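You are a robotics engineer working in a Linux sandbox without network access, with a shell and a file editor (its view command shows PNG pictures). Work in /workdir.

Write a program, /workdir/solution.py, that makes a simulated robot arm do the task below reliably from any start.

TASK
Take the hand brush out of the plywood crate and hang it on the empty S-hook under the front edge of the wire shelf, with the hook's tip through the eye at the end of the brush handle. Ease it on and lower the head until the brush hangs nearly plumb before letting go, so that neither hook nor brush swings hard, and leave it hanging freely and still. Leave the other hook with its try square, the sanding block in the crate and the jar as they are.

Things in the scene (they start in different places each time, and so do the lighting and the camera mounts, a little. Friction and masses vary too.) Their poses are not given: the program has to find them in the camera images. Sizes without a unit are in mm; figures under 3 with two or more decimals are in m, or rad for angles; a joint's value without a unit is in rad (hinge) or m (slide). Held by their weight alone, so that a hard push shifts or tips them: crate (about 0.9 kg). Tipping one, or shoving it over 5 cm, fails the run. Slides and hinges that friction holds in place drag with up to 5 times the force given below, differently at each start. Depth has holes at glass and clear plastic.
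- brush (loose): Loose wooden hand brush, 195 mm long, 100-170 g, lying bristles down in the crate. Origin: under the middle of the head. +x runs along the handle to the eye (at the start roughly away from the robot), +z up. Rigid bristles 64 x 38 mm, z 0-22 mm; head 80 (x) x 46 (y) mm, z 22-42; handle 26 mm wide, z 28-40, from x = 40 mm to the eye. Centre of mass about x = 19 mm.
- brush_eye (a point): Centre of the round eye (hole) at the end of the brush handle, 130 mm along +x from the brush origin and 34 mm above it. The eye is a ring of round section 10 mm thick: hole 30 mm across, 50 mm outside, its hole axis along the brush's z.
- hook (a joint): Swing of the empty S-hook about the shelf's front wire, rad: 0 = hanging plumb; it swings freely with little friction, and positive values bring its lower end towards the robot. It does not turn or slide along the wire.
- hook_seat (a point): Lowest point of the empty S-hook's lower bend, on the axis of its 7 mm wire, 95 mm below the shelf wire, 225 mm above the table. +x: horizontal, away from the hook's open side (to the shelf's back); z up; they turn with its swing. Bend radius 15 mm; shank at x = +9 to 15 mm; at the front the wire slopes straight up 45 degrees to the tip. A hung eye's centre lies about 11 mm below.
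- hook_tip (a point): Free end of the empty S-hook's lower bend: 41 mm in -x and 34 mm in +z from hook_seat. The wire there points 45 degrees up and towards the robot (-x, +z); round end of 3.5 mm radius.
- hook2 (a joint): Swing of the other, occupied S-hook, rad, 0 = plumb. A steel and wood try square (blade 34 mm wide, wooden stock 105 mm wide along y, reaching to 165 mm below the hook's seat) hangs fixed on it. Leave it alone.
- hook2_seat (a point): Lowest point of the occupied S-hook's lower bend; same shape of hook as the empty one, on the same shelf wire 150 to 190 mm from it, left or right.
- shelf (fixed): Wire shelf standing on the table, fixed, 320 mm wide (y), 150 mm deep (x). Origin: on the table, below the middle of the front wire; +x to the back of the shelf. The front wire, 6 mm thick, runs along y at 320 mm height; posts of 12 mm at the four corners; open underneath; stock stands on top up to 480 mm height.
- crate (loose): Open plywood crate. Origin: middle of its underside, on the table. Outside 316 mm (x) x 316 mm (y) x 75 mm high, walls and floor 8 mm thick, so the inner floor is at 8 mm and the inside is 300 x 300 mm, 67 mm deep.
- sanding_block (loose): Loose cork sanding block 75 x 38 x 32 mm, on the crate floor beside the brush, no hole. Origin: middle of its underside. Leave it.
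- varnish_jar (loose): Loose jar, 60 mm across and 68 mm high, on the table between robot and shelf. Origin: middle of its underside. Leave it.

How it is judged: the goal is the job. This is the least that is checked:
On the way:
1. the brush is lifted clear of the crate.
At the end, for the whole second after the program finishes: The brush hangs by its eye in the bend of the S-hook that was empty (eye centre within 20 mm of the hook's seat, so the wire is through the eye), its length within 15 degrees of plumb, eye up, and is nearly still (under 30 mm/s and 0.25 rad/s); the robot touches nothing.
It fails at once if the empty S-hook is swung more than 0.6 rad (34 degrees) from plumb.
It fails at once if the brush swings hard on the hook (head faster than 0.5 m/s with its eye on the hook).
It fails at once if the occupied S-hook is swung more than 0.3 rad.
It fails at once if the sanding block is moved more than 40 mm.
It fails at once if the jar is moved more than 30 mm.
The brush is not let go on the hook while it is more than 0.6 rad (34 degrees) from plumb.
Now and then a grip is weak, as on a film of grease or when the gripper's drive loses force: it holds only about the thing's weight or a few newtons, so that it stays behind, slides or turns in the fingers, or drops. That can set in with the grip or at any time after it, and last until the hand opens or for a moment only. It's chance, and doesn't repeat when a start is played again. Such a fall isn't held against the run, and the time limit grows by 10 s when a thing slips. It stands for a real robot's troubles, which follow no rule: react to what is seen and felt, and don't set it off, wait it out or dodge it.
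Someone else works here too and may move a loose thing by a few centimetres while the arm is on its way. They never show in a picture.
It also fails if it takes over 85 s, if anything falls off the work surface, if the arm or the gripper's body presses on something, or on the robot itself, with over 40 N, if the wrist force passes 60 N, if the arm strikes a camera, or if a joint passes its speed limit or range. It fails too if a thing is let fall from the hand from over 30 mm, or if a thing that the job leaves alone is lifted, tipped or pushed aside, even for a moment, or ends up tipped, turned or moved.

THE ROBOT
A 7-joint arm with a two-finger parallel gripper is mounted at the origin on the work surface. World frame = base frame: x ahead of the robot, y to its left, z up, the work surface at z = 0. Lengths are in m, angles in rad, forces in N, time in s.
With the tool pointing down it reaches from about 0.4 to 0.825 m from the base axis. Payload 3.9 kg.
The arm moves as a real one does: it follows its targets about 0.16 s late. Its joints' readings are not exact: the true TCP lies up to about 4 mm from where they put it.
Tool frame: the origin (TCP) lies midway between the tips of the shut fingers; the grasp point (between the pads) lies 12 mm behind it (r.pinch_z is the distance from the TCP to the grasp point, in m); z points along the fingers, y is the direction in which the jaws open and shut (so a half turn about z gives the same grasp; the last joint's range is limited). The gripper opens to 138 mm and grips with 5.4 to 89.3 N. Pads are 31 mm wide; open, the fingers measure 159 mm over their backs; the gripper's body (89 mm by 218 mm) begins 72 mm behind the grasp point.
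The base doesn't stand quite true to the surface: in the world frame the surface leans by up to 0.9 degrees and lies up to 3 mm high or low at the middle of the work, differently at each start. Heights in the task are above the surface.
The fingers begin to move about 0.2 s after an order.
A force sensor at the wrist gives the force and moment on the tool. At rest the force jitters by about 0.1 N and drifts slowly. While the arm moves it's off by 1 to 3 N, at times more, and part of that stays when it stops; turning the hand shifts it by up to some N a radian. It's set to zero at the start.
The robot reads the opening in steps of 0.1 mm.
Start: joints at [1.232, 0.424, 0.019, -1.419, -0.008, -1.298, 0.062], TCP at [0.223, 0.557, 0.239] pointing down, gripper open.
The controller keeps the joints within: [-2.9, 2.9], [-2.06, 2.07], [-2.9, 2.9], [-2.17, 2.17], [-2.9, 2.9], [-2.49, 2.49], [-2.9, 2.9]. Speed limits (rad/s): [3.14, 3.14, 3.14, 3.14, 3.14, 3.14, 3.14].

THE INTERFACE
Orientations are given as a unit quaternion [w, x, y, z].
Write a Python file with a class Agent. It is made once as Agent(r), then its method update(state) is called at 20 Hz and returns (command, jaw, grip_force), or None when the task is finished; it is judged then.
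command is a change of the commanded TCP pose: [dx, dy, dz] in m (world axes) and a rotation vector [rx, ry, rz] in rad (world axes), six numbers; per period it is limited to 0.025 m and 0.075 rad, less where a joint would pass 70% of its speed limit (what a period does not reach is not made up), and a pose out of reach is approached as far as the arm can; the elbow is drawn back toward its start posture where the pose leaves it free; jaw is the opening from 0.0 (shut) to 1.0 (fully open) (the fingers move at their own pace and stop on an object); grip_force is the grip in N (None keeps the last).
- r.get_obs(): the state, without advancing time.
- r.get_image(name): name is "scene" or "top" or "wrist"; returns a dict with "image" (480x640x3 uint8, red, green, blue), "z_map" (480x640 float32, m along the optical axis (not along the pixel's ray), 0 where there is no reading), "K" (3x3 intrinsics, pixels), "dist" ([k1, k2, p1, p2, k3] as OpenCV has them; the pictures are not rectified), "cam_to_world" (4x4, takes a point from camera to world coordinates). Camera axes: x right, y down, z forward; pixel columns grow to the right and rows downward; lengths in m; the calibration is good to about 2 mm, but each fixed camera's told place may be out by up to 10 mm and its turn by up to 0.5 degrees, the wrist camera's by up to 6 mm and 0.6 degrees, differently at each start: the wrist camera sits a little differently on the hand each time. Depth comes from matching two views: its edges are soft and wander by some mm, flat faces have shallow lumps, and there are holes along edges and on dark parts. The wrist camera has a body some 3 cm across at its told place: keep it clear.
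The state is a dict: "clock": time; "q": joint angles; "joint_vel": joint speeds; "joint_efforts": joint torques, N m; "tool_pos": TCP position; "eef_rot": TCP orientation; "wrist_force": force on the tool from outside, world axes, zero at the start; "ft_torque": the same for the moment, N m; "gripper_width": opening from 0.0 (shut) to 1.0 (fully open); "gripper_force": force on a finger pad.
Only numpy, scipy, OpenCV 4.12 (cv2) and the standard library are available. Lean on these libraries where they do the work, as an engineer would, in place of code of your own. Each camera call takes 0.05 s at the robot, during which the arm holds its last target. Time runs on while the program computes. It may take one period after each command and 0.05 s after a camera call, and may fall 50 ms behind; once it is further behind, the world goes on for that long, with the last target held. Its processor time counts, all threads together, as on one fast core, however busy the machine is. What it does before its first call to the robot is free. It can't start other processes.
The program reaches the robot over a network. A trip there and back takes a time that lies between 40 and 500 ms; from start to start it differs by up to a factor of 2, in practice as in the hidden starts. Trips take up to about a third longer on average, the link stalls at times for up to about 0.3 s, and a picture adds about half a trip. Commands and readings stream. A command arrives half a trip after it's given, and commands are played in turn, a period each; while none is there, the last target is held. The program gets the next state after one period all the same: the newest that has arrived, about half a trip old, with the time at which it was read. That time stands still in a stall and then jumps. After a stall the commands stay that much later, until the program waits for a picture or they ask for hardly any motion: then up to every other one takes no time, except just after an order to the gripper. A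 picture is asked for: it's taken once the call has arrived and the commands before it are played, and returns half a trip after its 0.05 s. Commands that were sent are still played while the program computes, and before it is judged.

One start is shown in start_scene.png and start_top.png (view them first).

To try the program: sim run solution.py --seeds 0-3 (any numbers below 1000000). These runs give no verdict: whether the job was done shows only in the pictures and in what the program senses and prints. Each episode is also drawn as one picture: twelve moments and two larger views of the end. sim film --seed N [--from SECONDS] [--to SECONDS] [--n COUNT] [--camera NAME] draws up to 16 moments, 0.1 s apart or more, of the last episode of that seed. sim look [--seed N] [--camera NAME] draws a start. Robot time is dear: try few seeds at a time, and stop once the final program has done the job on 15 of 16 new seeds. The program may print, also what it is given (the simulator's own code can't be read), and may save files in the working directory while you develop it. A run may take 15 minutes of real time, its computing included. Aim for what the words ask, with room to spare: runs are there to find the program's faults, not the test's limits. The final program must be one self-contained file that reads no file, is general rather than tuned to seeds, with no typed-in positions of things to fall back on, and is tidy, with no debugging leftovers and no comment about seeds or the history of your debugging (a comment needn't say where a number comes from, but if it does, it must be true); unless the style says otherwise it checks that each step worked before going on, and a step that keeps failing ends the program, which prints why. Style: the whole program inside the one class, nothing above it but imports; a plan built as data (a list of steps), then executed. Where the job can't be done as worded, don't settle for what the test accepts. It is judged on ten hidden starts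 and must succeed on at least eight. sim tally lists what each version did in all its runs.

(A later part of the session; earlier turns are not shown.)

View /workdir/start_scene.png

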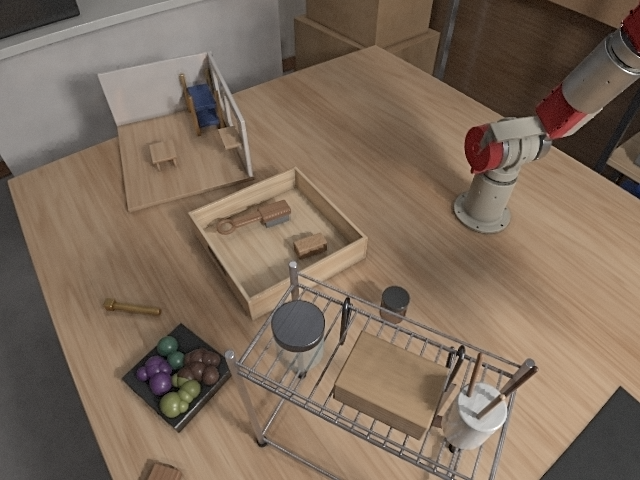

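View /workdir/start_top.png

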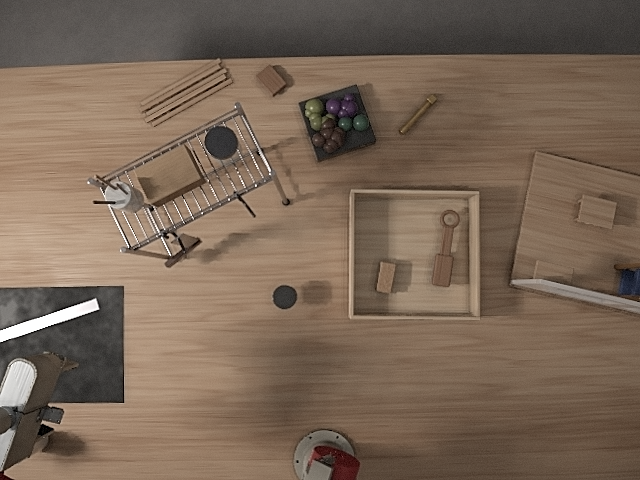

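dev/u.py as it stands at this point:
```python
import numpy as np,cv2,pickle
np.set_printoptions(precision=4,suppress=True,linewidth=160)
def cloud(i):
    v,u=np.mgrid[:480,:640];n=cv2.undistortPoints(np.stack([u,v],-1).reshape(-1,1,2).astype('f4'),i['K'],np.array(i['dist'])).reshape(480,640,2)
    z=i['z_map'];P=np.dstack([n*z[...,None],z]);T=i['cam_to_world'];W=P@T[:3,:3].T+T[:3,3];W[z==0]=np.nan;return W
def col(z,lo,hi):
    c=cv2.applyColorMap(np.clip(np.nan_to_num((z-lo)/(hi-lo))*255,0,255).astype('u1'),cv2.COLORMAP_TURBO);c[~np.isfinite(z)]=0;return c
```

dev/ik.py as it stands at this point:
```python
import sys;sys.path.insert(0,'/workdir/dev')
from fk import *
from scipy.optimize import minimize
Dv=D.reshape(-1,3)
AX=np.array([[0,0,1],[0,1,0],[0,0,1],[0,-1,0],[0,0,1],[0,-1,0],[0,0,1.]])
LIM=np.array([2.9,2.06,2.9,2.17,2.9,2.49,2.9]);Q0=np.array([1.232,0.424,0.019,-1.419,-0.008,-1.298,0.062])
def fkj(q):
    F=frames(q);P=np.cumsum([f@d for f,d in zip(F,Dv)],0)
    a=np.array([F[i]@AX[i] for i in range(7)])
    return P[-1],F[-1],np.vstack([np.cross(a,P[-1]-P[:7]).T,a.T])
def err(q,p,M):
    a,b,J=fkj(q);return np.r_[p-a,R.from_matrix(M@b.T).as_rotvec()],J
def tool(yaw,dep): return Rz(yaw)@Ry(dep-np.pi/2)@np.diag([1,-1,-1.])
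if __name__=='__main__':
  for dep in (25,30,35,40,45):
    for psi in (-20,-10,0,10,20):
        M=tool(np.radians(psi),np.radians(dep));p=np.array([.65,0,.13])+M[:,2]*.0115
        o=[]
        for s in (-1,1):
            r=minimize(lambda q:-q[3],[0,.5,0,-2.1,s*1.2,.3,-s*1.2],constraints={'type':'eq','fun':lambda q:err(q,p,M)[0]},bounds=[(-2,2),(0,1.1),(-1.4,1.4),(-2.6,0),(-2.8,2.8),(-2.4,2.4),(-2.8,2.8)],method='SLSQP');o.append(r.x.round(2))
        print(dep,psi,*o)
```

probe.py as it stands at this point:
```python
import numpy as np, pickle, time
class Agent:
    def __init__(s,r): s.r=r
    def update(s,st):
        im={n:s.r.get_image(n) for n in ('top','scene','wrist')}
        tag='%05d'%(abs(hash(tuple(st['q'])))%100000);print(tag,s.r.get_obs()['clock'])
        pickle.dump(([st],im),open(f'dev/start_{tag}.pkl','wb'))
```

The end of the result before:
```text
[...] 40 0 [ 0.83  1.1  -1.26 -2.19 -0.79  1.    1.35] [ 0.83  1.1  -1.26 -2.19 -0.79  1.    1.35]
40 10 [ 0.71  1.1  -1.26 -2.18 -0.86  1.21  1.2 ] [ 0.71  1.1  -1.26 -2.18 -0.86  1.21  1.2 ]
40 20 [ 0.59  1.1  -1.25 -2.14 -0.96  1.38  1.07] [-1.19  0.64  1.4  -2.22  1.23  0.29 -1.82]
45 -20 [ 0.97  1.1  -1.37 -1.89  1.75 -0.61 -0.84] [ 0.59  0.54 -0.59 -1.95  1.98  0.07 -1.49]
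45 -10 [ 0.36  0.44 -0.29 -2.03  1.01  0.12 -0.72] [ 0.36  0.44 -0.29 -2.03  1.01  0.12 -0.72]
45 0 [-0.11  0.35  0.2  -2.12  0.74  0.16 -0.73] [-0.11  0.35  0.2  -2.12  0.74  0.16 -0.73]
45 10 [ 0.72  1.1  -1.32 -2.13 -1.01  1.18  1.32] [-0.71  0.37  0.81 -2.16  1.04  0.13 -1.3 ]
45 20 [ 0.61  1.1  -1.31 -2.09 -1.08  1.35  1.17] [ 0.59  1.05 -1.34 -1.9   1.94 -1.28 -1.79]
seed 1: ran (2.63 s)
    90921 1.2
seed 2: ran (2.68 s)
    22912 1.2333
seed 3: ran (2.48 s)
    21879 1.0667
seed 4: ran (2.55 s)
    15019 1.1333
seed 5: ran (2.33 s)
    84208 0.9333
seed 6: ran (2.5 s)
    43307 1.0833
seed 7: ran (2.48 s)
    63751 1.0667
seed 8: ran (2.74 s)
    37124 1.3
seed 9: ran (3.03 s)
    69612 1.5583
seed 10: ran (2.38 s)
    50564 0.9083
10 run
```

```bash
cd /workdir; cp dev/probe0.pkl dev/start_00000.pkl; cat > dev/shelf.py <<'E'
import sys,glob;sys.path.insert(0,'dev')
from u import *
from scipy.optimize import least_squares
from scipy import ndimage as ni
tiles=[];t2=[]
for f in sorted(glob.glob('dev/start_*.pkl')):
    log,im=pickle.load(open(f,'rb'))
    Ws=[]
    for n in ('top','scene'):
        W=cloud(im[n]).reshape(-1,3);W=W[np.isfinite(W[:,0])];W=W[(W[:,0]>.2)&(W[:,0]<1)&(abs(W[:,1])<.6)]
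        S=W[::20];c=np.zeros(3)
        for t in (.03,.012,.006,.004):
            A=np.c_[S[:,:2],np.ones(len(S))];k=abs(A@c-S[:,2])<t;c=np.linalg.lstsq(A[k],S[k,2])[0]
        W[:,2]-=W[:,:2]@c[:2]+c[2];Ws.append(W)
    H=np.zeros((400,500,3),'u1')
    for ch,W in zip((1,2),Ws):
        W=W[(W[:,2]>.3)&(W[:,2]<.36)]
        r=((.88-W[:,0])/.001).astype(int);c=((.52-W[:,1])/.001).astype(int);k=(r>=0)&(r<400)&(c>=0)&(c<500);H[r[k],c[k],ch]=255
    tiles.append(H)
    W=np.vstack(Ws);W=W[(W[:,2]>.31)&(W[:,2]<.36)&(W[:,0]>.45)]
    (cx,cy),wh,a=cv2.minAreaRect(W[:,:2].astype('f4'));a=np.radians(a)
    o=np.array([cx,cy])-.075*np.array([np.cos(a),np.sin(a)]);print(f,o,np.array(wh),np.degrees(a).round(1),np.hypot(*o).round(3),np.degrees(np.arctan2(o[1],o[0])).round(1),im['scene']['cam_to_world'][:3,3])
cv2.imwrite('m.png',np.vstack([np.hstack(tiles[i:i+3]) for i in (0,3)]))
E
python3 dev/shelf.py
```

View /workdir/m.png

```text
dev/start_00000.pkl [0.6031 0.1846] [0.208 0.367] 14.3 0.631 17.0 [0.8196 0.3749 0.8438]
dev/start_15019.pkl [0.6146 0.2072] [0.1912 0.3602] 16.6 0.649 18.6 [0.8423 0.4028 0.8234]
dev/start_21879.pkl [0.5623 0.183 ] [0.1935 0.3535] 24.4 0.591 18.0 [0.8257 0.3732 0.825 ]
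dev/start_22912.pkl [0.5798 0.1912] [0.2026 0.364 ] 15.6 0.61 18.3 [0.8352 0.3827 0.8241]
dev/start_37124.pkl [0.5845 0.2538] [0.1902 0.378 ] 26.8 0.637 23.5 [0.8591 0.3845 0.7933]
dev/start_43307.pkl [0.5969 0.1911] [0.1844 0.3688] 20.6 0.627 17.8 [0.8309 0.3773 0.8301]
dev/start_50564.pkl [0.6181 0.1749] [0.1841 0.3673] 17.4 0.642 15.8 [0.8309 0.3858 0.8217]
dev/start_63751.pkl [0.5897 0.2342] [0.2038 0.3651] 17.6 0.634 21.7 [0.8069 0.3583 0.8043]
dev/start_69612.pkl [0.6207 0.1907] [0.2167 0.3664] 28.1 0.649 17.1 [0.8326 0.3954 0.8027]
dev/start_84208.pkl [0.6107 0.2237] [0.2044 0.3585] 19.4 0.65 20.1 [0.8279 0.3616 0.8261]
dev/start_90921.pkl [0.5904 0.2521] [0.201  0.3775] 29.5 0.642 23.1 [0.8338 0.3623 0.7915]
```

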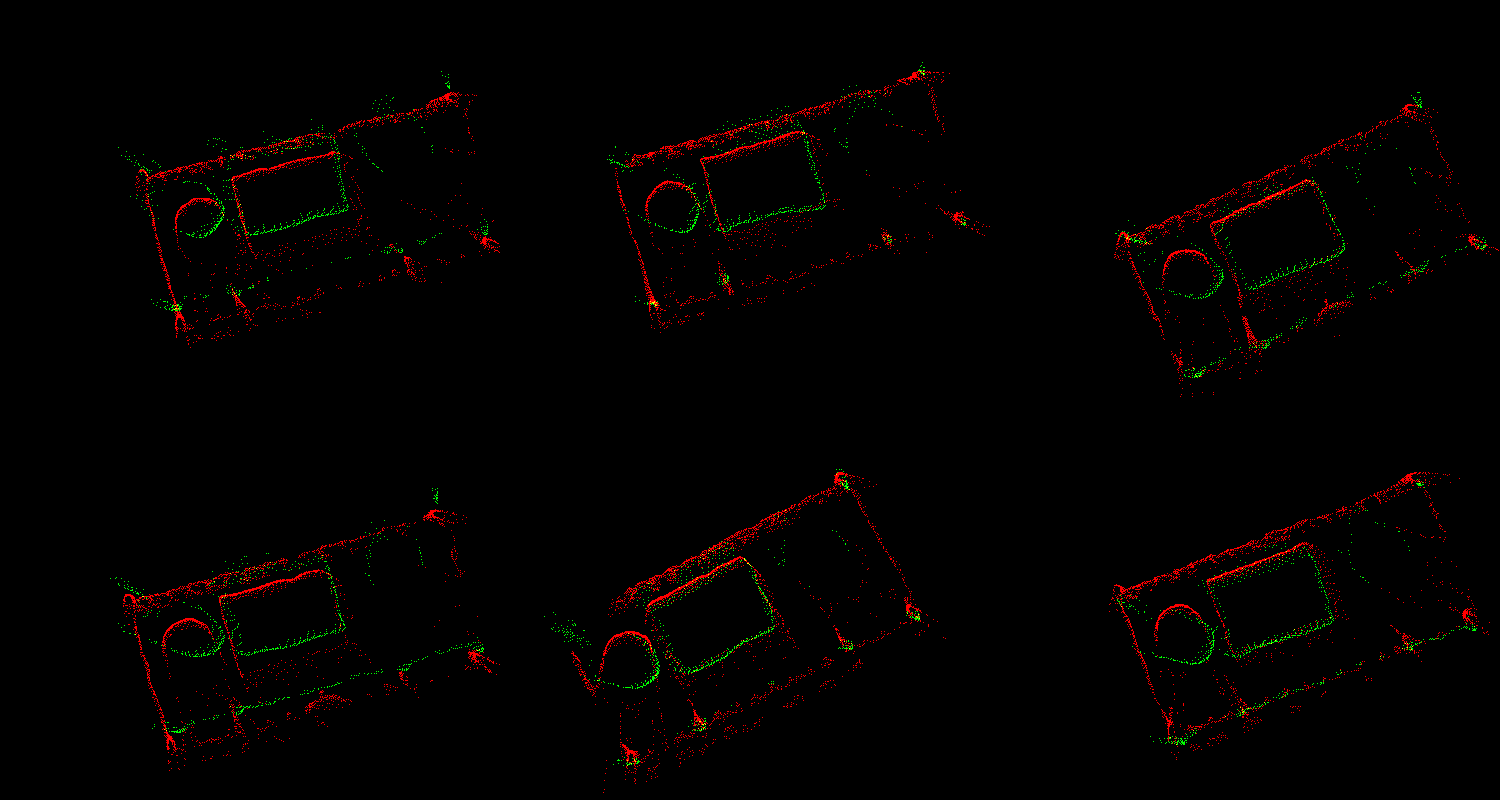

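```bash
cd /workdir; cat > dev/g.py <<'E'
import sys,glob;sys.path.insert(0,'dev')
from u import *
from ik import *
for f in sorted(glob.glob('dev/start_*.pkl'))[:6]:
    log,im=pickle.load(open(f,'rb'));s=log[0]
    M=R.from_quat(s['eef_rot'],scalar_first=True).as_matrix();P=(cloud(im['wrist'])-s['tool_pos'])@M
    print(f,((im['wrist']['cam_to_world'][:3,3]-s['tool_pos'])@M*1e3).round(1),[(np.nanmedian(P[r,200:450],0)*1e3).round(1) for r in (450,460,478)])
log,im=pickle.load(open('dev/probe0.pkl','rb'))
# null-space gain
for a,b in zip(log[-40::8],log[-32::8]):
    J=fkj(a['q'])[2];n=np.linalg.svd(J)[2][-1];n*=np.sign(n[0]);print(n,n@(b['q']-a['q'])/8,n@(Q0-a['q']))
E
python3 dev/g.py
```

```text
dev/start_00000.pkl [  76.3  -16.9 -178.9] [array([  23.3,  -17.3, -107.7]), array([  23.3,  -17.3, -109.9]), array([  23.4,  -17.2, -113.8])]
dev/start_15019.pkl [  76.5  -17.5 -178.9] [array([  28.5,  -18. , -114.4]), array([  28.5,  -17.9, -116.6]), array([  28.5,  -17.9, -120. ])]
dev/start_21879.pkl [  76.3  -17.  -178.9] [array([  27. ,  -17.2, -112.7]), array([  27. ,  -17.2, -114.8]), array([  27.1,  -17.3, -118.5])]
dev/start_22912.pkl [  76.6  -16.9 -178.9] [array([  22. ,  -17.4, -105.6]), array([  22.1,  -17.3, -108. ]), array([  22.2,  -17.4, -112.1])]
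dev/start_37124.pkl [  76.3  -16.8 -177.9] [array([  24.8,  -17.2, -108.9]), array([  24.9,  -17.2, -111.3]), array([  25. ,  -17.1, -115.1])]
dev/start_43307.pkl [  76.3  -17.4 -178.8] [array([  26.2,  -17.7, -111.6]), array([  26.3,  -18. , -113.8]), array([  26.4,  -17.7, -117.6])]
[ 0.6579  0.0964 -0.731   0.1036  0.078   0.0357 -0.0735] 0.003464006240100356 0.23771572581426367
[ 0.6565  0.0978 -0.7314  0.1036  0.0823  0.037  -0.0755] 0.0032002242725676935 0.21337316456583075
[ 0.6549  0.0992 -0.7318  0.1037  0.0863  0.038  -0.0774] 0.002762346781945438 0.19097787350081488
[ 0.6535  0.1005 -0.7323  0.1038  0.0901  0.0388 -0.0792] 0.0026187470076936407 0.17190788619231945
```

```bash
cd /workdir; cat > dev/emu.py <<'E'
import sys;sys.path.insert(0,'/workdir/dev')
from ik import *
rad=np.radians
def go(q,p1,M1,n,log=None):
    p0,M0,_=fkj(q);rv=R.from_matrix(M1@M0.T).as_rotvec();vm=0;q4=0
    for k in range(1,n+9):
        t=min(k/n,1);t=t*t*(3-2*t);p=p0+(p1-p0)*t;M=R.from_rotvec(rv*t).as_matrix()@M0;qa=q.copy()
        for it in range(2):
            e,J=err(q,p,M);Jp=J.T@np.linalg.inv(J@J.T+1e-4*np.eye(6))
            q=q+Jp@e+(np.eye(7)-Jp@J)@(Q0-q)*.0075
        vm=max(vm,abs(q-qa).max()*20);q4=min(q4,q[3])
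    if log is not None: log.append((q.round(2),round(vm,2),round(q4,2)))
    return q
def pose(crown,yaw,th,a,gx):
    B=Rz(yaw)@Ry(-th);M=tool(yaw,np.pi/2-th+a);return crown+B@np.array([gx-.15,0,0])+M[:,2]*.0115,M
if __name__=='__main__':
 for a,gx in ((15,.06),(25,.06),(25,.02),(35,.02)):
  a=rad(a)
  for r in (.6,.65):
    for name,b,sg,flip in (('R out',.2,1,0),('L out',.46,-1,0),('L out flip',.46,-1,1)):
        C=np.array([r*np.cos(b),r*np.sin(b),.2335])
        q0=go(Q0,*pose(np.array([.62,-.22,.04]),0,0,a,gx),50)
        for psi in range(10,64,3):
            lg=[];y=b+sg*rad(psi);q=q0
            q=go(q,*pose(np.array([.62,-.22,.2]),0,0,a,gx),20,lg)
            if flip: q=go(q,*pose(C*[.85,.85,0]+[0,0,.48],b,rad(80),a,gx),50,lg)
            q=go(q,*pose(C*[.9,.9,1]+[0,0,.06],y,rad(55),a,gx),50,lg)
            q=go(q,*pose(C,y,rad(55),a,gx),70,lg)
            q=go(q,*pose(C,y,rad(87),a,gx),70,lg)
            if lg[-1][2]>-2.15: break
        print(round(np.degrees(a)),gx,r,name,psi,q.round(2),[float(l[1]) for l in lg],[float(l[2]) for l in lg])
E
python3 dev/emu.py
```

```text
15 0.06 0.6 R out 37 [-0.03  0.71 -0.42 -2.12  1.88 -1.39 -2.71] [0.46, 0.89, 0.08, 0.42] [-1.44, -2.05, -2.04, -2.12]
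15 0.06 0.6 L out 40 [ 1.78  1.46 -1.25 -2.09  0.4   0.06  1.21] [0.46, 2.06, 0.16, 0.39] [-1.44, -2.15, -2.15, -2.11]
15 0.06 0.6 L out flip 52 [-1.13 -1.66  1.72 -2.14  0.84 -0.38  0.94] [0.46, 0.93, 1.07, 0.08, 0.26] [-1.44, -2.39, -2.42, -2.13, -2.14]
15 0.06 0.65 R out 28 [ 0.15  0.74 -0.53 -2.11  2.12 -1.35 -2.64] [0.46, 0.8, 0.09, 0.55] [-1.44, -2.04, -2.03, -2.12]
15 0.06 0.65 L out 25 [ 1.54  1.1  -0.95 -2.14  0.63  0.56  0.59] [0.46, 1.82, 0.22, 0.32] [-1.44, -2.16, -2.16, -2.14]
15 0.06 0.65 L out flip 46 [-1.2  -1.59  1.76 -2.11  0.91 -0.23  0.81] [0.46, 0.98, 1.12, 0.08, 0.25] [-1.44, -2.34, -2.37, -2.09, -2.11]
25 0.06 0.6 R out 34 [ 0.01  0.56 -0.38 -2.12  1.8  -1.09 -2.54] [0.44, 0.59, 0.08, 0.58] [-1.29, -1.99, -1.99, -2.13]
25 0.06 0.6 L out 34 [ 1.7   1.14 -1.14 -2.13  0.37  0.15  0.94] [0.44, 1.49, 0.1, 0.34] [-1.29, -2.08, -2.08, -2.14]
25 0.06 0.6 L out flip 46 [ 1.45  0.75 -0.68 -2.14 -1.52 -0.59  2.73] [0.44, 0.85, 0.9, 0.36, 0.45] [-1.29, -2.25, -2.31, -2.18, -2.14]
25 0.06 0.65 R out 22 [ 0.23  0.59 -0.49 -2.12  2.1  -0.98 -2.5 ] [0.44, 0.63, 0.08, 1.02] [-1.29, -1.98, -1.97, -2.13]
25 0.06 0.65 L out 22 [ 1.46  0.89 -0.9  -2.13  0.44  0.43  0.51] [0.44, 1.13, 0.1, 0.35] [-1.29, -2.04, -2.04, -2.13]
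25 0.06 0.65 L out flip 22 [ 1.48  0.93 -0.93 -2.14  0.36  0.42  0.62] [0.44, 0.9, 0.61, 0.19, 0.46] [-1.29, -2.2, -2.24, -2.14, -2.14]
25 0.02 0.6 R out 34 [ 0.01  0.66 -0.39 -2.13  1.87 -1.16 -2.65] [0.45, 0.7, 0.08, 0.58] [-1.42, -2.06, -2.06, -2.14]
25 0.02 0.6 L out 34 [ 1.68  1.2  -1.07 -2.13  0.49  0.21  0.89] [0.45, 1.63, 0.13, 0.32] [-1.42, -2.16, -2.16, -2.14]
25 0.02 0.6 L out flip 52 [-1.16 -1.51  1.79 -2.13  0.88 -0.38  0.86] [0.45, 0.91, 1.05, 0.13, 0.24] [-1.42, -2.35, -2.4, -2.15, -2.13]
25 0.02 0.65 R out 25 [ 0.18  0.7  -0.48 -2.11  2.1  -1.09 -2.58] [0.45, 0.62, 0.08, 0.9] [-1.42, -2.04, -2.04, -2.12]
25 0.02 0.65 L out 25 [ 1.47  1.   -0.88 -2.11  0.53  0.43  0.56] [0.45, 1.3, 0.12, 0.32] [-1.42, -2.11, -2.1, -2.12]
25 0.02 0.65 L out flip 28 [ 1.56  1.18 -1.04 -2.11  0.24  0.35  1.02] [0.45, 0.95, 0.78, 0.42, 1.1] [-1.42, -2.3, -2.37, -2.31, -2.13]
35 0.02 0.6 R out 31 [ 0.01  0.51 -0.25 -2.12  1.75 -0.81 -2.44] [0.42, 0.61, 0.08, 0.73] [-1.28, -2.0, -2.0, -2.13]
35 0.02 0.6 L out 31 [ 1.57  0.95 -0.98 -2.12  0.35  0.14  0.77] [0.42, 1.12, 0.09, 0.32] [-1.28, -2.05, -2.04, -2.13]
35 0.02 0.6 L out flip 31 [ 1.57  0.96 -0.99 -2.13  0.27  0.14  0.85] [0.42, 0.83, 0.61, 0.13, 0.37] [-1.28, -2.19, -2.22, -2.11, -2.14]
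35 0.02 0.65 R out 22 [ 0.09  0.53 -0.25 -2.08  1.94 -0.68 -2.41] [0.42, 0.64, 0.08, 1.37] [-1.28, -1.95, -1.95, -2.11]
35 0.02 0.65 L out 16 [ 1.21  0.7  -0.65 -2.13  0.32  0.37  0.33] [0.42, 0.73, 0.09, 0.39] [-1.28, -2.0, -2.0, -2.14]
35 0.02 0.65 L out flip 16 [ 1.22  0.71 -0.66 -2.14  0.3   0.37  0.35] [0.42, 0.86, 0.27, 0.09, 0.39] [-1.28, -2.12, -2.12, -2.03, -2.14]
```

```bash
cd /workdir; cat > dev/perc.py <<'E'
import cv2
import numpy as np
from scipy import ndimage
from scipy.optimize import least_squares, minimize
from scipy.spatial.transform import Rotation


class Agent:
    # ------------------------------------------------------------------ geometry

    @staticmethod
    def frame(pos=(0, 0, 0), yaw=0.0, rise=0.0, roll=0.0):
        """4x4 pose whose x axis has heading `yaw` and points `rise` above level."""
        pose = np.eye(4)
        pose[:3, :3] = Rotation.from_euler("ZYX", [yaw, -rise, roll]).as_matrix()
        pose[:3, 3] = pos
        return pose

    @staticmethod
    def apply(pose, points):
        return np.asarray(points) @ pose[:3, :3].T + pose[:3, 3]

    @staticmethod
    def local(pose, points):
        return (np.asarray(points) - pose[:3, 3]) @ pose[:3, :3]

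    @staticmethod
    def heading(pose):
        return np.arctan2(pose[1, 0], pose[0, 0])

    @staticmethod
    def change(start, goal):
        """Shift and rotation vector, in the parent's axes, from one pose to another."""
        turn = Rotation.from_matrix(goal[:3, :3] @ start[:3, :3].T).as_rotvec()
        return np.r_[goal[:3, 3] - start[:3, 3], turn]

    @staticmethod
    def moved(pose, shift, turn=(0, 0, 0)):
        result = pose.copy()
        result[:3, 3] += shift
        result[:3, :3] = Rotation.from_rotvec(turn).as_matrix() @ pose[:3, :3]
        return result

    # ------------------------------------------------------------------ pictures

    def picture(self, name):
        """A camera's picture, with a world point for each pixel."""
        shot = dict(self.r.get_image(name))
        depth = shot["z_map"]
        if name not in self.rays:
            pixels = np.indices(depth.shape, np.float32)[::-1].reshape(2, -1).T
            flat = cv2.undistortPoints(pixels[:, None].copy(), shot["K"], np.asarray(shot["dist"]))
            self.rays[name] = np.dstack([flat.reshape(*depth.shape, 2), np.ones_like(depth)])
        shot["points"] = self.apply(shot["cam_to_world"], self.rays[name] * depth[..., None])
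        shot["valid"] = depth > 0
        spread = cv2.morphologyEx(cv2.medianBlur(depth, 3), cv2.MORPH_GRADIENT, np.ones((3, 3)))
        shot["smooth"] = shot["valid"] & (spread < 0.012 * depth)
        return shot

    def project(self, shot, points):
        """Pixel columns, rows and depths of world points."""
        seen = self.local(shot["cam_to_world"], points)
        flat = seen[..., :2] / seen[..., 2:]
        square = (flat ** 2).sum(-1, keepdims=True)
        k1, k2, _, _, k3 = shot["dist"]
        flat = flat * (1 + square * (k1 + square * (k2 + square * k3)))
        K = shot["K"]
        return flat[..., 0] * K[0, 0] + K[0, 2], flat[..., 1] * K[1, 1] + K[1, 2], seen[..., 2]

    def sample(self, shot, image, points, outside=0.0, order=1):
        cols, rows, _ = self.project(shot, points)
        return ndimage.map_coordinates(image, [rows, cols], order=order, cval=outside)

    @staticmethod
    def surface(shot):
        """The work surface as this camera sees it: z = a x + b y + c."""
        points = shot["points"][::6, ::6][shot["smooth"][::6, ::6]]
        basis = np.c_[points[:, :2], np.ones(len(points))]
        plane = np.zeros(3)
        for band in (0.035, 0.015, 0.007, 0.004, 0.003):
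            near = np.abs(basis @ plane - points[:, 2]) < band
            plane = np.linalg.lstsq(basis[near], points[near, 2], rcond=None)[0]
        return plane

    def levelled(self, name):
        """A fixed camera's picture, its mount corrected so that the surface is z = 0."""
        shot = self.picture(name)
        a, b, c = self.surface(shot)
        told = shot["cam_to_world"]
        true = self.moved(told, [0, 0, -(a * told[0, 3] + b * told[1, 3] + c)], [-b, a, 0])
        shot["points"] = self.apply(true @ np.linalg.inv(told), shot["points"])
        shot["cam_to_world"] = true
        return shot

    def find_outline(self, points, size, yaws):
        """Centre pose of the rectangle whose outline the points cover best, and the share covered."""
        cell = 0.004
        outline = np.ones(np.round(np.divide(size, cell)).astype(int) + 1, np.float32)
        outline[1:-1, 1:-1] = 0
        best = (None, 0.0)
        for yaw in yaws:
            turn = self.frame(yaw=yaw)
            flat = self.local(turn, points)[:, :2]
            low = flat.min(0) - 0.02
            cells = np.round((flat - low) / cell).astype(int)
            grid = np.zeros(np.maximum(cells.max(0) + 6, outline.shape), np.float32)
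            grid[cells[:, 0], cells[:, 1]] = 1
            match = cv2.matchTemplate(cv2.GaussianBlur(grid, (0, 0), 1.0), outline, cv2.TM_CCORR)
            _, score, _, corner = cv2.minMaxLoc(match / outline.sum())
            if score > best[1]:
                centre = low + np.array(corner[::-1]) * cell + np.divide(size, 2)
                best = (turn @ self.frame([*centre, 0]), score)
        return best

    @staticmethod
    def hook_wire():
        """Points along the axis of a hook's wire, from the tip to high on the shank."""
        bend = np.radians(np.linspace(-135, 0, 16))
        arc = 0.015 * np.c_[np.cos(bend), 0 * bend, 1 + np.sin(bend)]
        return np.vstack([np.linspace([-0.041, 0, 0.034], arc[0], 18)[:-1], arc,
                          np.linspace(arc[-1], [0.010, 0, 0.080], 22)[1:]])

    def find_empty_hook(self, top, shelf):
        grey = cv2.cvtColor(top["image"], cv2.COLOR_RGB2GRAY).astype(np.float32)
        dark = cv2.morphologyEx(np.log(grey + 10), cv2.MORPH_BLACKHAT, np.ones((9, 9)))
        xs, ys = np.arange(-0.024, 0.025, 0.002), np.arange(-0.14, 0.141, 0.002)
        seats = np.stack(np.meshgrid(xs, ys, [0.225], indexing="ij"), -1)
        score = self.sample(top, dark, self.apply(shelf, seats + self.hook_wire())).mean(-1)
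        apart = ys[None] - ys[:, None]
        pairs = (score[:, :, None] + score[:, None]) * ((apart > 0.144) & (apart < 0.196))
        row, *columns = np.unravel_index(pairs.argmax(), pairs.shape)
        x, y, z = self.local(shelf, top["points"][top["valid"]]).T
        below = (np.abs(x - xs[row]) < 0.015) & (np.abs(y) < 0.14) & (z > 0.05) & (z < 0.18)
        load = [np.sum(below & (np.abs(y - ys[k]) < 0.055)) for k in columns]
        print(xs[row].round(3),ys[columns],score[row,columns],load)
        return shelf @ self.frame(seats[row, columns[np.argmin(load)], 0])

    @staticmethod
    def brush_distance(points):
        """Signed distance to the brush's surface of points in its frame."""
        x, y, z = points.T
        nearest = np.hypot(np.hypot(x - 0.130, y) - 0.020, z - 0.034) - 0.005
        for centre, half in (([0, 0, 0.011], [0.032, 0.019, 0.011]),
                             ([0, 0, 0.032], [0.040, 0.023, 0.010]),
                             ([0.075, 0, 0.034], [0.037, 0.013, 0.006])):
            over = np.abs(points - centre) - half
            box = np.linalg.norm(np.maximum(over, 0), axis=1) + np.minimum(over.max(1), 0)
            nearest = np.minimum(nearest, box)
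        return nearest
E
cat > dev/t1.py <<'E'
import sys,glob,time;sys.path.insert(0,'dev')
from u import *
from perc import Agent
cv2.setNumThreads(1)
class Rb:
    def get_image(s,n): return s.im[n]
T=[]
for f in sorted(glob.glob('dev/start_*.pkl')):
    log,im=pickle.load(open(f,'rb'));A=Agent();A.r=Rb();A.r.im=im;A.rays={};t=time.process_time()
    top,sc=A.levelled('top'),A.levelled('scene')
    P=np.vstack([s['points'][s['valid']] for s in (top,sc)]);r=np.hypot(P[:,0],P[:,1])
    c,s=A.find_outline(P[(r>.3)&(r<1)&(P[:,0]>0)&(P[:,2]>.3)&(P[:,2]<.345)],(.15,.32),np.radians(np.arange(-60,61,1.5)))
    sh=c@A.frame([-.075,0,0])
    P=top['points'][top['valid']];r=np.hypot(P[:,0],P[:,1])
    cr,s2=A.find_outline(P[(r>.2)&(r<1)&(P[:,0]>0)&(P[:,2]>.058)&(P[:,2]<.085)],(.308,.308),np.radians(np.arange(-45,45,1.5)))
    h=A.find_empty_hook(top,sh)
    print(f,round(s,2),round(s2,2),'r',np.hypot(*h[:2,3]).round(3),'psi0',np.degrees(A.heading(h)-np.arctan2(h[1,3],h[0,3])).round(1),round(time.process_time()-t,2),log[0]['tool_pos'])
    I=cv2.resize(top['image'][...,::-1],None,fx=2,fy=2)
    for pts in (A.apply(h,A.hook_wire()[::4]),A.apply(sh,[[x,y,.32] for x in (0,.15) for y in (-.16,.16)]),A.apply(cr,[[x,y,.075] for x in (-.154,.154) for y in (-.154,.154)])):
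        for u,v,_ in zip(*A.project(top,pts)): cv2.circle(I,(int(2*u+1),int(2*v+1)),2,(0,255,0),-1)
    T.append(I[180:660,100:750])
T.append(T[0]*0)
cv2.imwrite('m.png',np.vstack([np.hstack(T[i:i+3]) for i in (0,3,6,9)]))
E
OMP_NUM_THREADS=1 python3 dev/t1.py
```

View /workdir/m.png

```text
0.012 [-0.076  0.092] [0.9428 1.4648] [np.int64(41), np.int64(260)]
dev/start_00000.pkl 0.55 0.58 r 0.635 psi0 5.6 0.33 [0.216  0.5613 0.238 ]
0.008 [-0.082  0.084] [1.0078 1.4258] [np.int64(15), np.int64(252)]
dev/start_15019.pkl 0.54 0.5 r 0.663 psi0 4.9 0.31 [0.2162 0.5607 0.2321]
-0.006 [-0.098  0.078] [1.3288 1.0855] [np.int64(3), np.int64(199)]
dev/start_21879.pkl 0.59 0.54 r 0.597 psi0 14.8 0.3 [0.2215 0.5591 0.238 ]
0.004 [-0.09  0.08] [1.124  1.3665] [np.int64(0), np.int64(202)]
dev/start_22912.pkl 0.53 0.57 r 0.609 psi0 7.2 0.29 [0.2189 0.5597 0.2321]
-0.004 [-0.09   0.074] [1.4129 1.3579] [np.int64(195), np.int64(10)]
dev/start_37124.pkl 0.62 0.57 r 0.636 psi0 -2.5 0.29 [0.2148 0.5579 0.2296]
-0.004 [-0.092  0.088] [0.6466 1.0764] [np.int64(177), np.int64(0)]
dev/start_43307.pkl 0.61 0.47 r 0.633 psi0 -4.9 0.29 [0.216  0.5605 0.238 ]
0.004 [-0.094  0.06 ] [0.9194 0.7656] [np.int64(0), np.int64(245)]
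dev/start_50564.pkl 0.55 0.53 r 0.655 psi0 8.2 0.3 [0.2157 0.5607 0.2379]
-0.016 [-0.09   0.086] [1.3268 1.0972] [np.int64(8), np.int64(245)]
dev/start_63751.pkl 0.59 0.6 r 0.615 psi0 5.1 0.3 [0.2217 0.5585 0.232 ]
0.02 [-0.09   0.088] [1.2497 1.3429] [np.int64(178), np.int64(19)]
dev/start_69612.pkl 0.57 0.5 r 0.652 psi0 1.3 0.27 [0.2162 0.5606 0.238 ]
-0.006 [-0.078  0.076] [1.3452 1.4673] [np.int64(222), np.int64(0)]
dev/start_84208.pkl 0.56 0.53 r 0.646 psi0 -7.1 0.25 [0.2153 0.5574 0.2347]
0.006 [-0.088  0.088] [1.1408 1.1834] [np.int64(0), np.int64(220)]
dev/start_90921.pkl 0.59 0.54 r 0.671 psi0 15.5 0.26 [0.216  0.5606 0.2321]
```

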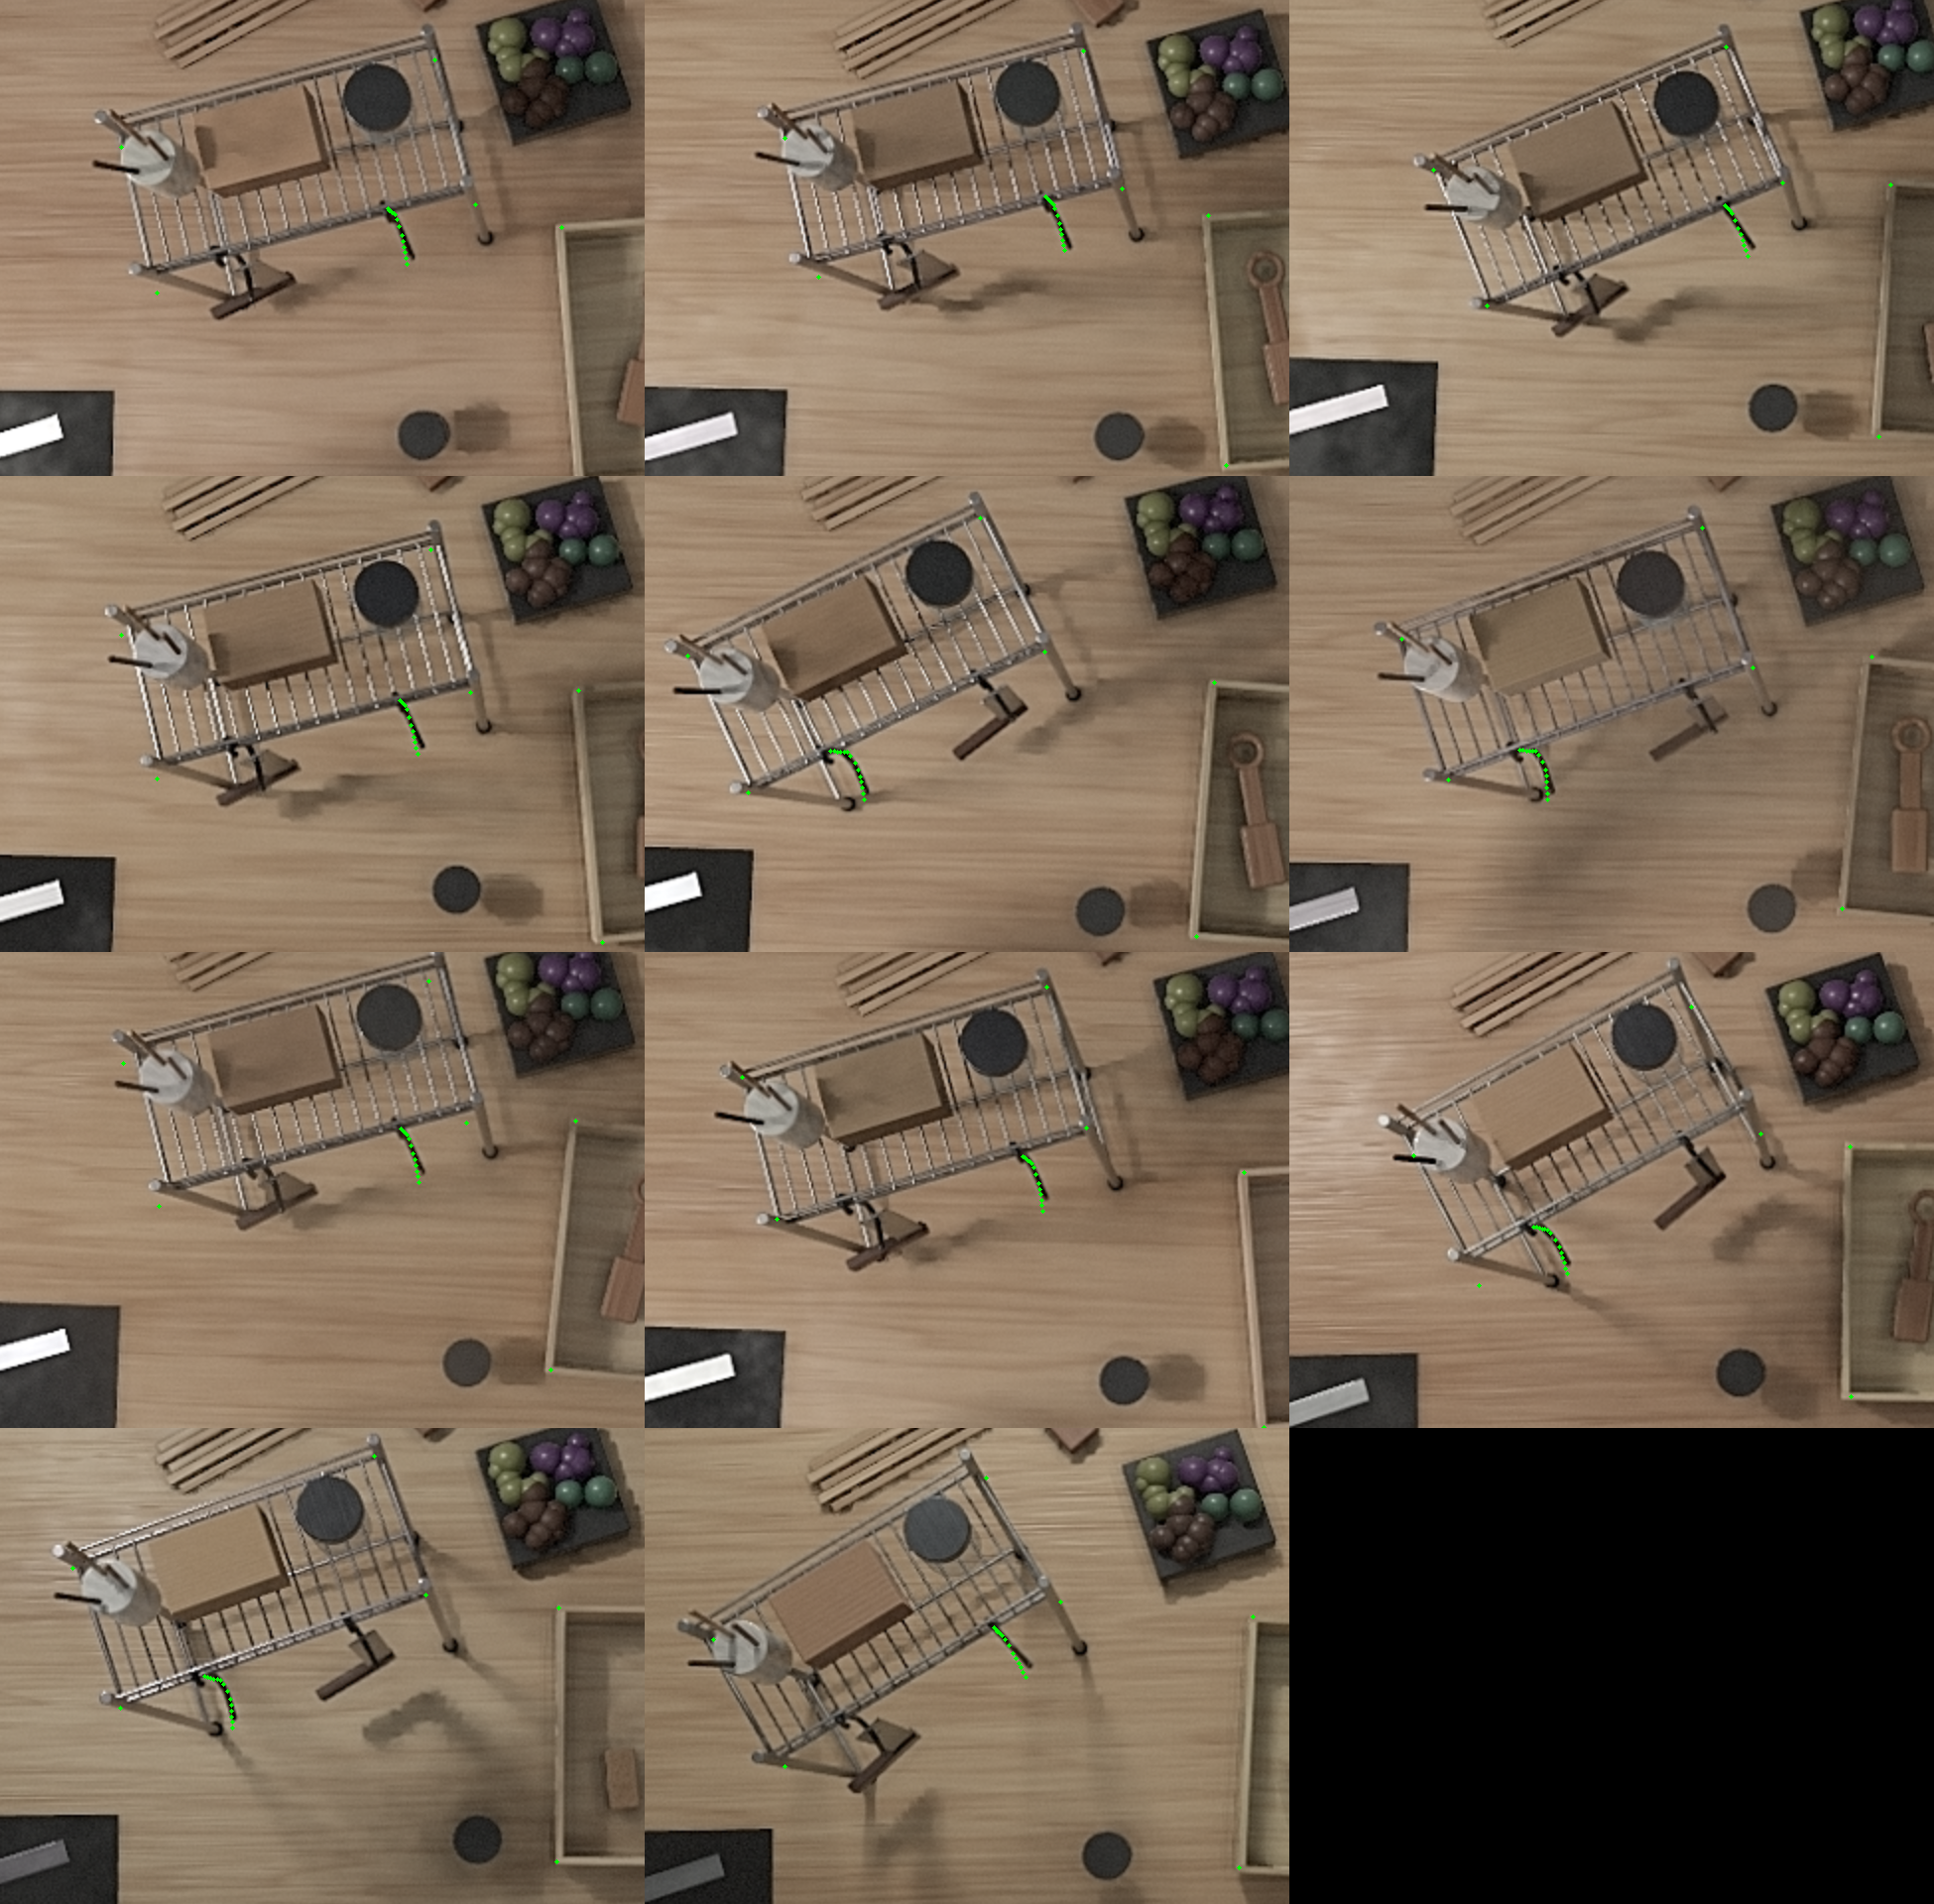

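```bash
cd /workdir; sed -i '/print(xs/d' dev/perc.py; cat > dev/p2.py <<'E'

    def fit_brush(self, points, guess, scales=(0.004, 0.001), count=600):
        """Brush pose near `guess` that explains the points, and the share it explains."""
        points = points[np.linspace(0, len(points) - 1, count).astype(int)]
        def gaps(step):
            return self.brush_distance(self.local(self.moved(guess, step[:3], step[3:]), points))
        step = np.zeros(6)
        for scale in scales:
            step = least_squares(gaps, step, loss="cauchy", f_scale=scale, max_nfev=15,
                                 x_scale=[0.01] * 3 + [0.1] * 3).x
        return self.moved(guess, step[:3], step[3:]), np.mean(1 / (1 + (gaps(step) / 0.003) ** 2))

    def find_brush(self, shot, ground):
        points = shot["points"]
        height = points[..., 2] - points[..., :2] @ ground[:2] - ground[2]
        across = np.abs(self.local(self.crate, points)[..., :2]).max(-1)
        wall = (np.abs(across - 0.154) < 0.012) & (height < 0.085)
        raised = shot["valid"] & ~wall & (height > np.where(across < 0.154, 0.016, 0.008)) & (height < 0.12)
        count, labels = cv2.connectedComponents(raised.astype(np.uint8), connectivity=4)
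        best=(None,0)
        for label in np.flatnonzero(np.bincount(labels.ravel()) > 400)[1:]:
            blob = points[labels == label]
            middle = blob.mean(0)
            axes = np.linalg.eigh(np.cov(blob.T))[1]
            size = np.diff(np.percentile(blob @ axes, [0.5, 99.5], axis=0), axis=0)[0]
            if not 0.14<size[2]<0.23 or size[1]>0.08: continue
            for sign in (1,-1):
                along = sign*axes[:,2]
                guess = self.frame(middle, np.arctan2(along[1], along[0])) @ self.frame([-0.04,0,-0.036])
                fit = self.fit_brush(points[(labels==label)&shot['smooth']], guess)
                print(size,fit[1])
                if fit[1]>best[1]: best=fit
        return best[0]

    def __init__(self, r):
        self.r=r;self.rays={};self.jaw=1.0;self.grip=60.;self.g=self.run();self.log=[];self.im={}
    def update(self,st):
        self.state=st
        try:
            c=next(self.g);self.log.append((st,self.target.copy()));return c
        except StopIteration:
            import pickle
            pickle.dump((self.log,self.im,self.hook),open('dev/p2_%d.pkl'%(self.hook[1,3]*1000),'wb'))
    def tool(self):
        pose=np.eye(4);pose[:3,:3]=Rotation.from_quat(self.state['eef_rot'],scalar_first=True).as_matrix();pose[:3,3]=self.state['tool_pos'];return pose
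    def send(self,pose):
        command=self.change(self.target,pose);self.target=pose
        yield command,self.jaw,self.grip
    def wait(self,t):
        for _ in range(round(t*20)): yield from self.send(self.target)
    def move(self,*goals,speed=.2,spin=.7):
        start=self.target;legs=[];end=0;last=0
        for a,b in zip((start,*goals),goals):
            d=self.change(a,b);T=.5+max(np.linalg.norm(d[:3])/speed,np.linalg.norm(d[3:])/spin)
            t0=end-.45*min(T,last);end=t0+T;last=T;legs.append((t0,T,d))
        for t in np.arange(.05,end+.05,.05):
            p=start
            for t0,T,d in legs:
                s=np.clip((t-t0)/T,0,1);s=s**3*(10-15*s+6*s*s);p=self.moved(p,s*d[:3],s*d[3:])
            yield from self.send(p)
    def snap(self,n):
        yield from self.wait(1.)
        s=self.picture('wrist');self.im[n]={k:s[k] for k in ('image','z_map','K','dist','cam_to_world')};self.im[n]['tool']=self.tool()
        print(n,round(self.state['clock'],1),self.change(self.target,self.tool()),self.state['q'],self.state['wrist_force'],self.state['gripper_width']*138,self.state['gripper_force'])
        return s
    def run(self):
        np.set_printoptions(precision=4,suppress=True,linewidth=200)
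        F=self.frame;rad=np.radians
        self.target=self.tool()
        top,sc=self.levelled('top'),self.levelled('scene')
        P=np.vstack([s['points'][s['valid']] for s in (top,sc)]);r=np.hypot(P[:,0],P[:,1])
        c,s=self.find_outline(P[(r>.3)&(r<1)&(P[:,0]>0)&(P[:,2]>.3)&(P[:,2]<.345)],(.15,.32),np.radians(np.arange(-60,61,1.5)))
        sh=c@F([-.075,0,0])
        P=top['points'][top['valid']];r=np.hypot(P[:,0],P[:,1])
        self.crate,s2=self.find_outline(P[(r>.2)&(r<1)&(P[:,0]>0)&(P[:,2]>.058)&(P[:,2]<.085)],(.308,.308),np.radians(np.arange(-45,45,1.5)))
        self.hook=h=self.find_empty_hook(top,sh)
        B=self.find_brush(top,np.zeros(3));print(B)
        G=F([.026,0,.036],0,-rad(28),np.pi)
        B=F(B[:3,3],self.heading(B))
        self.jaw=.7
        yield from self.move(F([.28,.3,.27],.8,0,np.pi),F([.43,-.05,.27],0,0,np.pi),self.moved(B@F([.11,0,0])@G,[0,0,.12]),speed=.3)
        s=yield from self.snap('hover')
        B=self.find_brush(s,self.surface(s)-[0,0,.004]);print(B,self.surface(s))
        yield from self.move(B@G@F([0,0,-.05]))
        s=yield from self.snap('near')
        yield from self.move(B@G,speed=.08)
        s=yield from self.snap('at')
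        self.jaw=0
        s=yield from self.snap('closed')
        yield from self.move(self.moved(B@G,[0,0,.13]))
        s=yield from self.snap('lifted')
        side=-np.sign(self.local(sh,h[:3,3])[1]);tw=side*rad(18)
        def at(p,th): return h@F(p,tw,rad(th))@F([-.13,0,-.034])@G
        look=at([-.1,0,.1],50)@F([0,.08,0])
        yield from self.move(F([.42,-.05,.22],0,0,np.pi),look)
        s=yield from self.snap('look')
        yield from self.move(at([-.075,0,.075],48)@F([0,.065,0]),speed=.06)
        s=yield from self.snap('look2')
        yield from self.move(at([-.075,0,.075],48),speed=.06)
        s=yield from self.snap('pre')
        for d in ([0,.003,0],[0,-.003,0],[0,-.003,0],[0,0,.003],[0,0,-.003],[-.003,0,0]):
            yield from self.move(self.moved(self.target,d));yield from self.wait(1.);print(self.change(self.target,self.tool()))
E
cat dev/perc.py dev/p2.py > probe.py; sim run probe.py --seeds 3,6
```

```text
seed 3: stopped at 10.12 s: the force at the wrist passed 60 N (10.12 s, 0.72 s of it while the program computed)
  peaks (forces smoothed over 0.04 s; joint_speed as a share of its limit): {'wrist_N': 60.72, 'joint_speed': 0.46}
  printed:
    [0.0412 0.0538 0.1953] 0.5996829514506797
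    [0.0412 0.0538 0.1953] 0.6490230758211344
    [[ 0.913   0.398   0.0898  0.4741]
     [-0.4057  0.9088  0.0975 -0.305 ]
     [-0.0428 -0.1255  0.9912  0.007 ]
     [ 0.      0.      0.      1.    ]]
    hover 5.5 [ 0.0029 -0.0023 -0.0012 -0.0049  0.0043  0.0063] [-0.4672  1.1512 -0.064  -0.3698  0.009  -2.1098 -0.0917] [ 0.2672 -0.3582 -0.6336] 96.61003052769298 0.0
    [0.0108 0.0741 0.1923] 0.6757594601921803
    [0.0108 0.0741 0.1923] 0.7798363643261633
    [0.0274 0.0746 0.1901] 0.6159403029923239
    [0.0274 0.0746 0.1901] 0.6626917536590698
    [0.0336 0.0519 0.2156] 0.8237646230066741
    [0.0336 0.0519 0.2156] 0.9473740907536006
    [0.0416 0.0653 0.2084] 0.6553723409540875
    [0.0416 0.0653 0.2084] 0.7073620779500358
    [[ 0.9381  0.3463 -0.0101  0.4863]
     [-0.3464  0.938  -0.0115 -0.2982]
     [ 0.0055  0.0143  0.9999  0.004 ]
     [ 0.      0.      0.      1.    ]] [0.0117 0.0396 0.0069]
    near 8.4 [ 0.0015 -0.0021  0.0006 -0.0044  0.0047  0.0053] [-0.4573  0.9255 -0.0072 -1.0231 -0.0404 -1.6769 -0.1112] [-0.2167 -0.5029 -0.6992] 96.61003052769298 0.0
seed 6: stopped at 20.42 s: the force at the wrist passed 60 N (20.42 s, 0.5 s of it while the program computed)
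  peaks (forces smoothed over 0.04 s; joint_speed as a share of its limit): {'wrist_N': 61.11, 'joint_speed': 0.67}
  printed:
    [0.0444 0.0541 0.1913] 0.573271533176762
    [0.0444 0.0541 0.1913] 0.6566486935864282
    [[ 0.9998  0.0109  0.018   0.4997]
     [-0.0091  0.9951 -0.0982 -0.1316]
     [-0.019   0.098   0.995   0.0082]
     [ 0.      0.      0.      1.    ]]
    hover 5.3 [ 0.0093 -0.0002 -0.0011 -0.0101  0.      0.0034] [-0.0905  0.9836 -0.0937 -0.7229 -0.0041 -1.9195 -0.154 ] [-0.4253 -0.5851 -0.5505] 96.61003052769298 0.0
    [0.002  0.0716 0.1918] 0.9594549185048724
    [0.002  0.0716 0.1918] 0.9690471582097518
    [0.0324 0.0514 0.2068] 0.8133966668840025
    [0.0324 0.0514 0.2068] 0.9527358881691267
    [[ 0.0654 -0.6426 -0.7634  0.7196]
     [ 0.9979  0.0442  0.0483 -0.2103]
     [ 0.0027 -0.7649  0.6441  0.0401]
     [ 0.      0.      0.      1.    ]] [-0.0256 -0.0219  0.0196]
    near 9.9 [ 0.0014 -0.0023 -0.0042  0.0112  0.0181 -0.0259] [ 0.7621  1.0873 -1.0187 -2.0395 -0.2041  0.2779 -0.6492] [ 0.0118 -0.2254  0.1112] 96.61003052769298 0.059376200661063194
    at 12.4 [ 0.0057 -0.0055 -0.0021  0.0138  0.0041 -0.0306] [ 0.6068  1.0473 -0.8567 -1.9222  0.2159  0.2535 -1.1416] [-0.2984 -0.3203  0.7896] 96.61003052769298 0.0
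    closed 13.9 [ 0.005  -0.0058 -0.0027  0.0087  0.0111 -0.0266] [ 0.595   1.029  -0.8349 -1.9158  0.2946  0.2459 -1.2464] [ 0.3585 -1.3116 -0.7525] 19.66184038377671 53.183485977679084
    lifted 16.4 [ 0.0057 -0.0055 -0.0021  0.0148  0.0046 -0.0314] [ 0.6753  0.8311 -0.9778 -1.8497  0.2273  0.0029 -1.3092] [-1.8224 -0.07   -5.2552] 10.195028347143479 53.67362608521944
seed 3 drawn, picture: /workdir/pics/film_13_3.png
seed 6 drawn, picture: /workdir/pics/film_13_6.png
2 run
```

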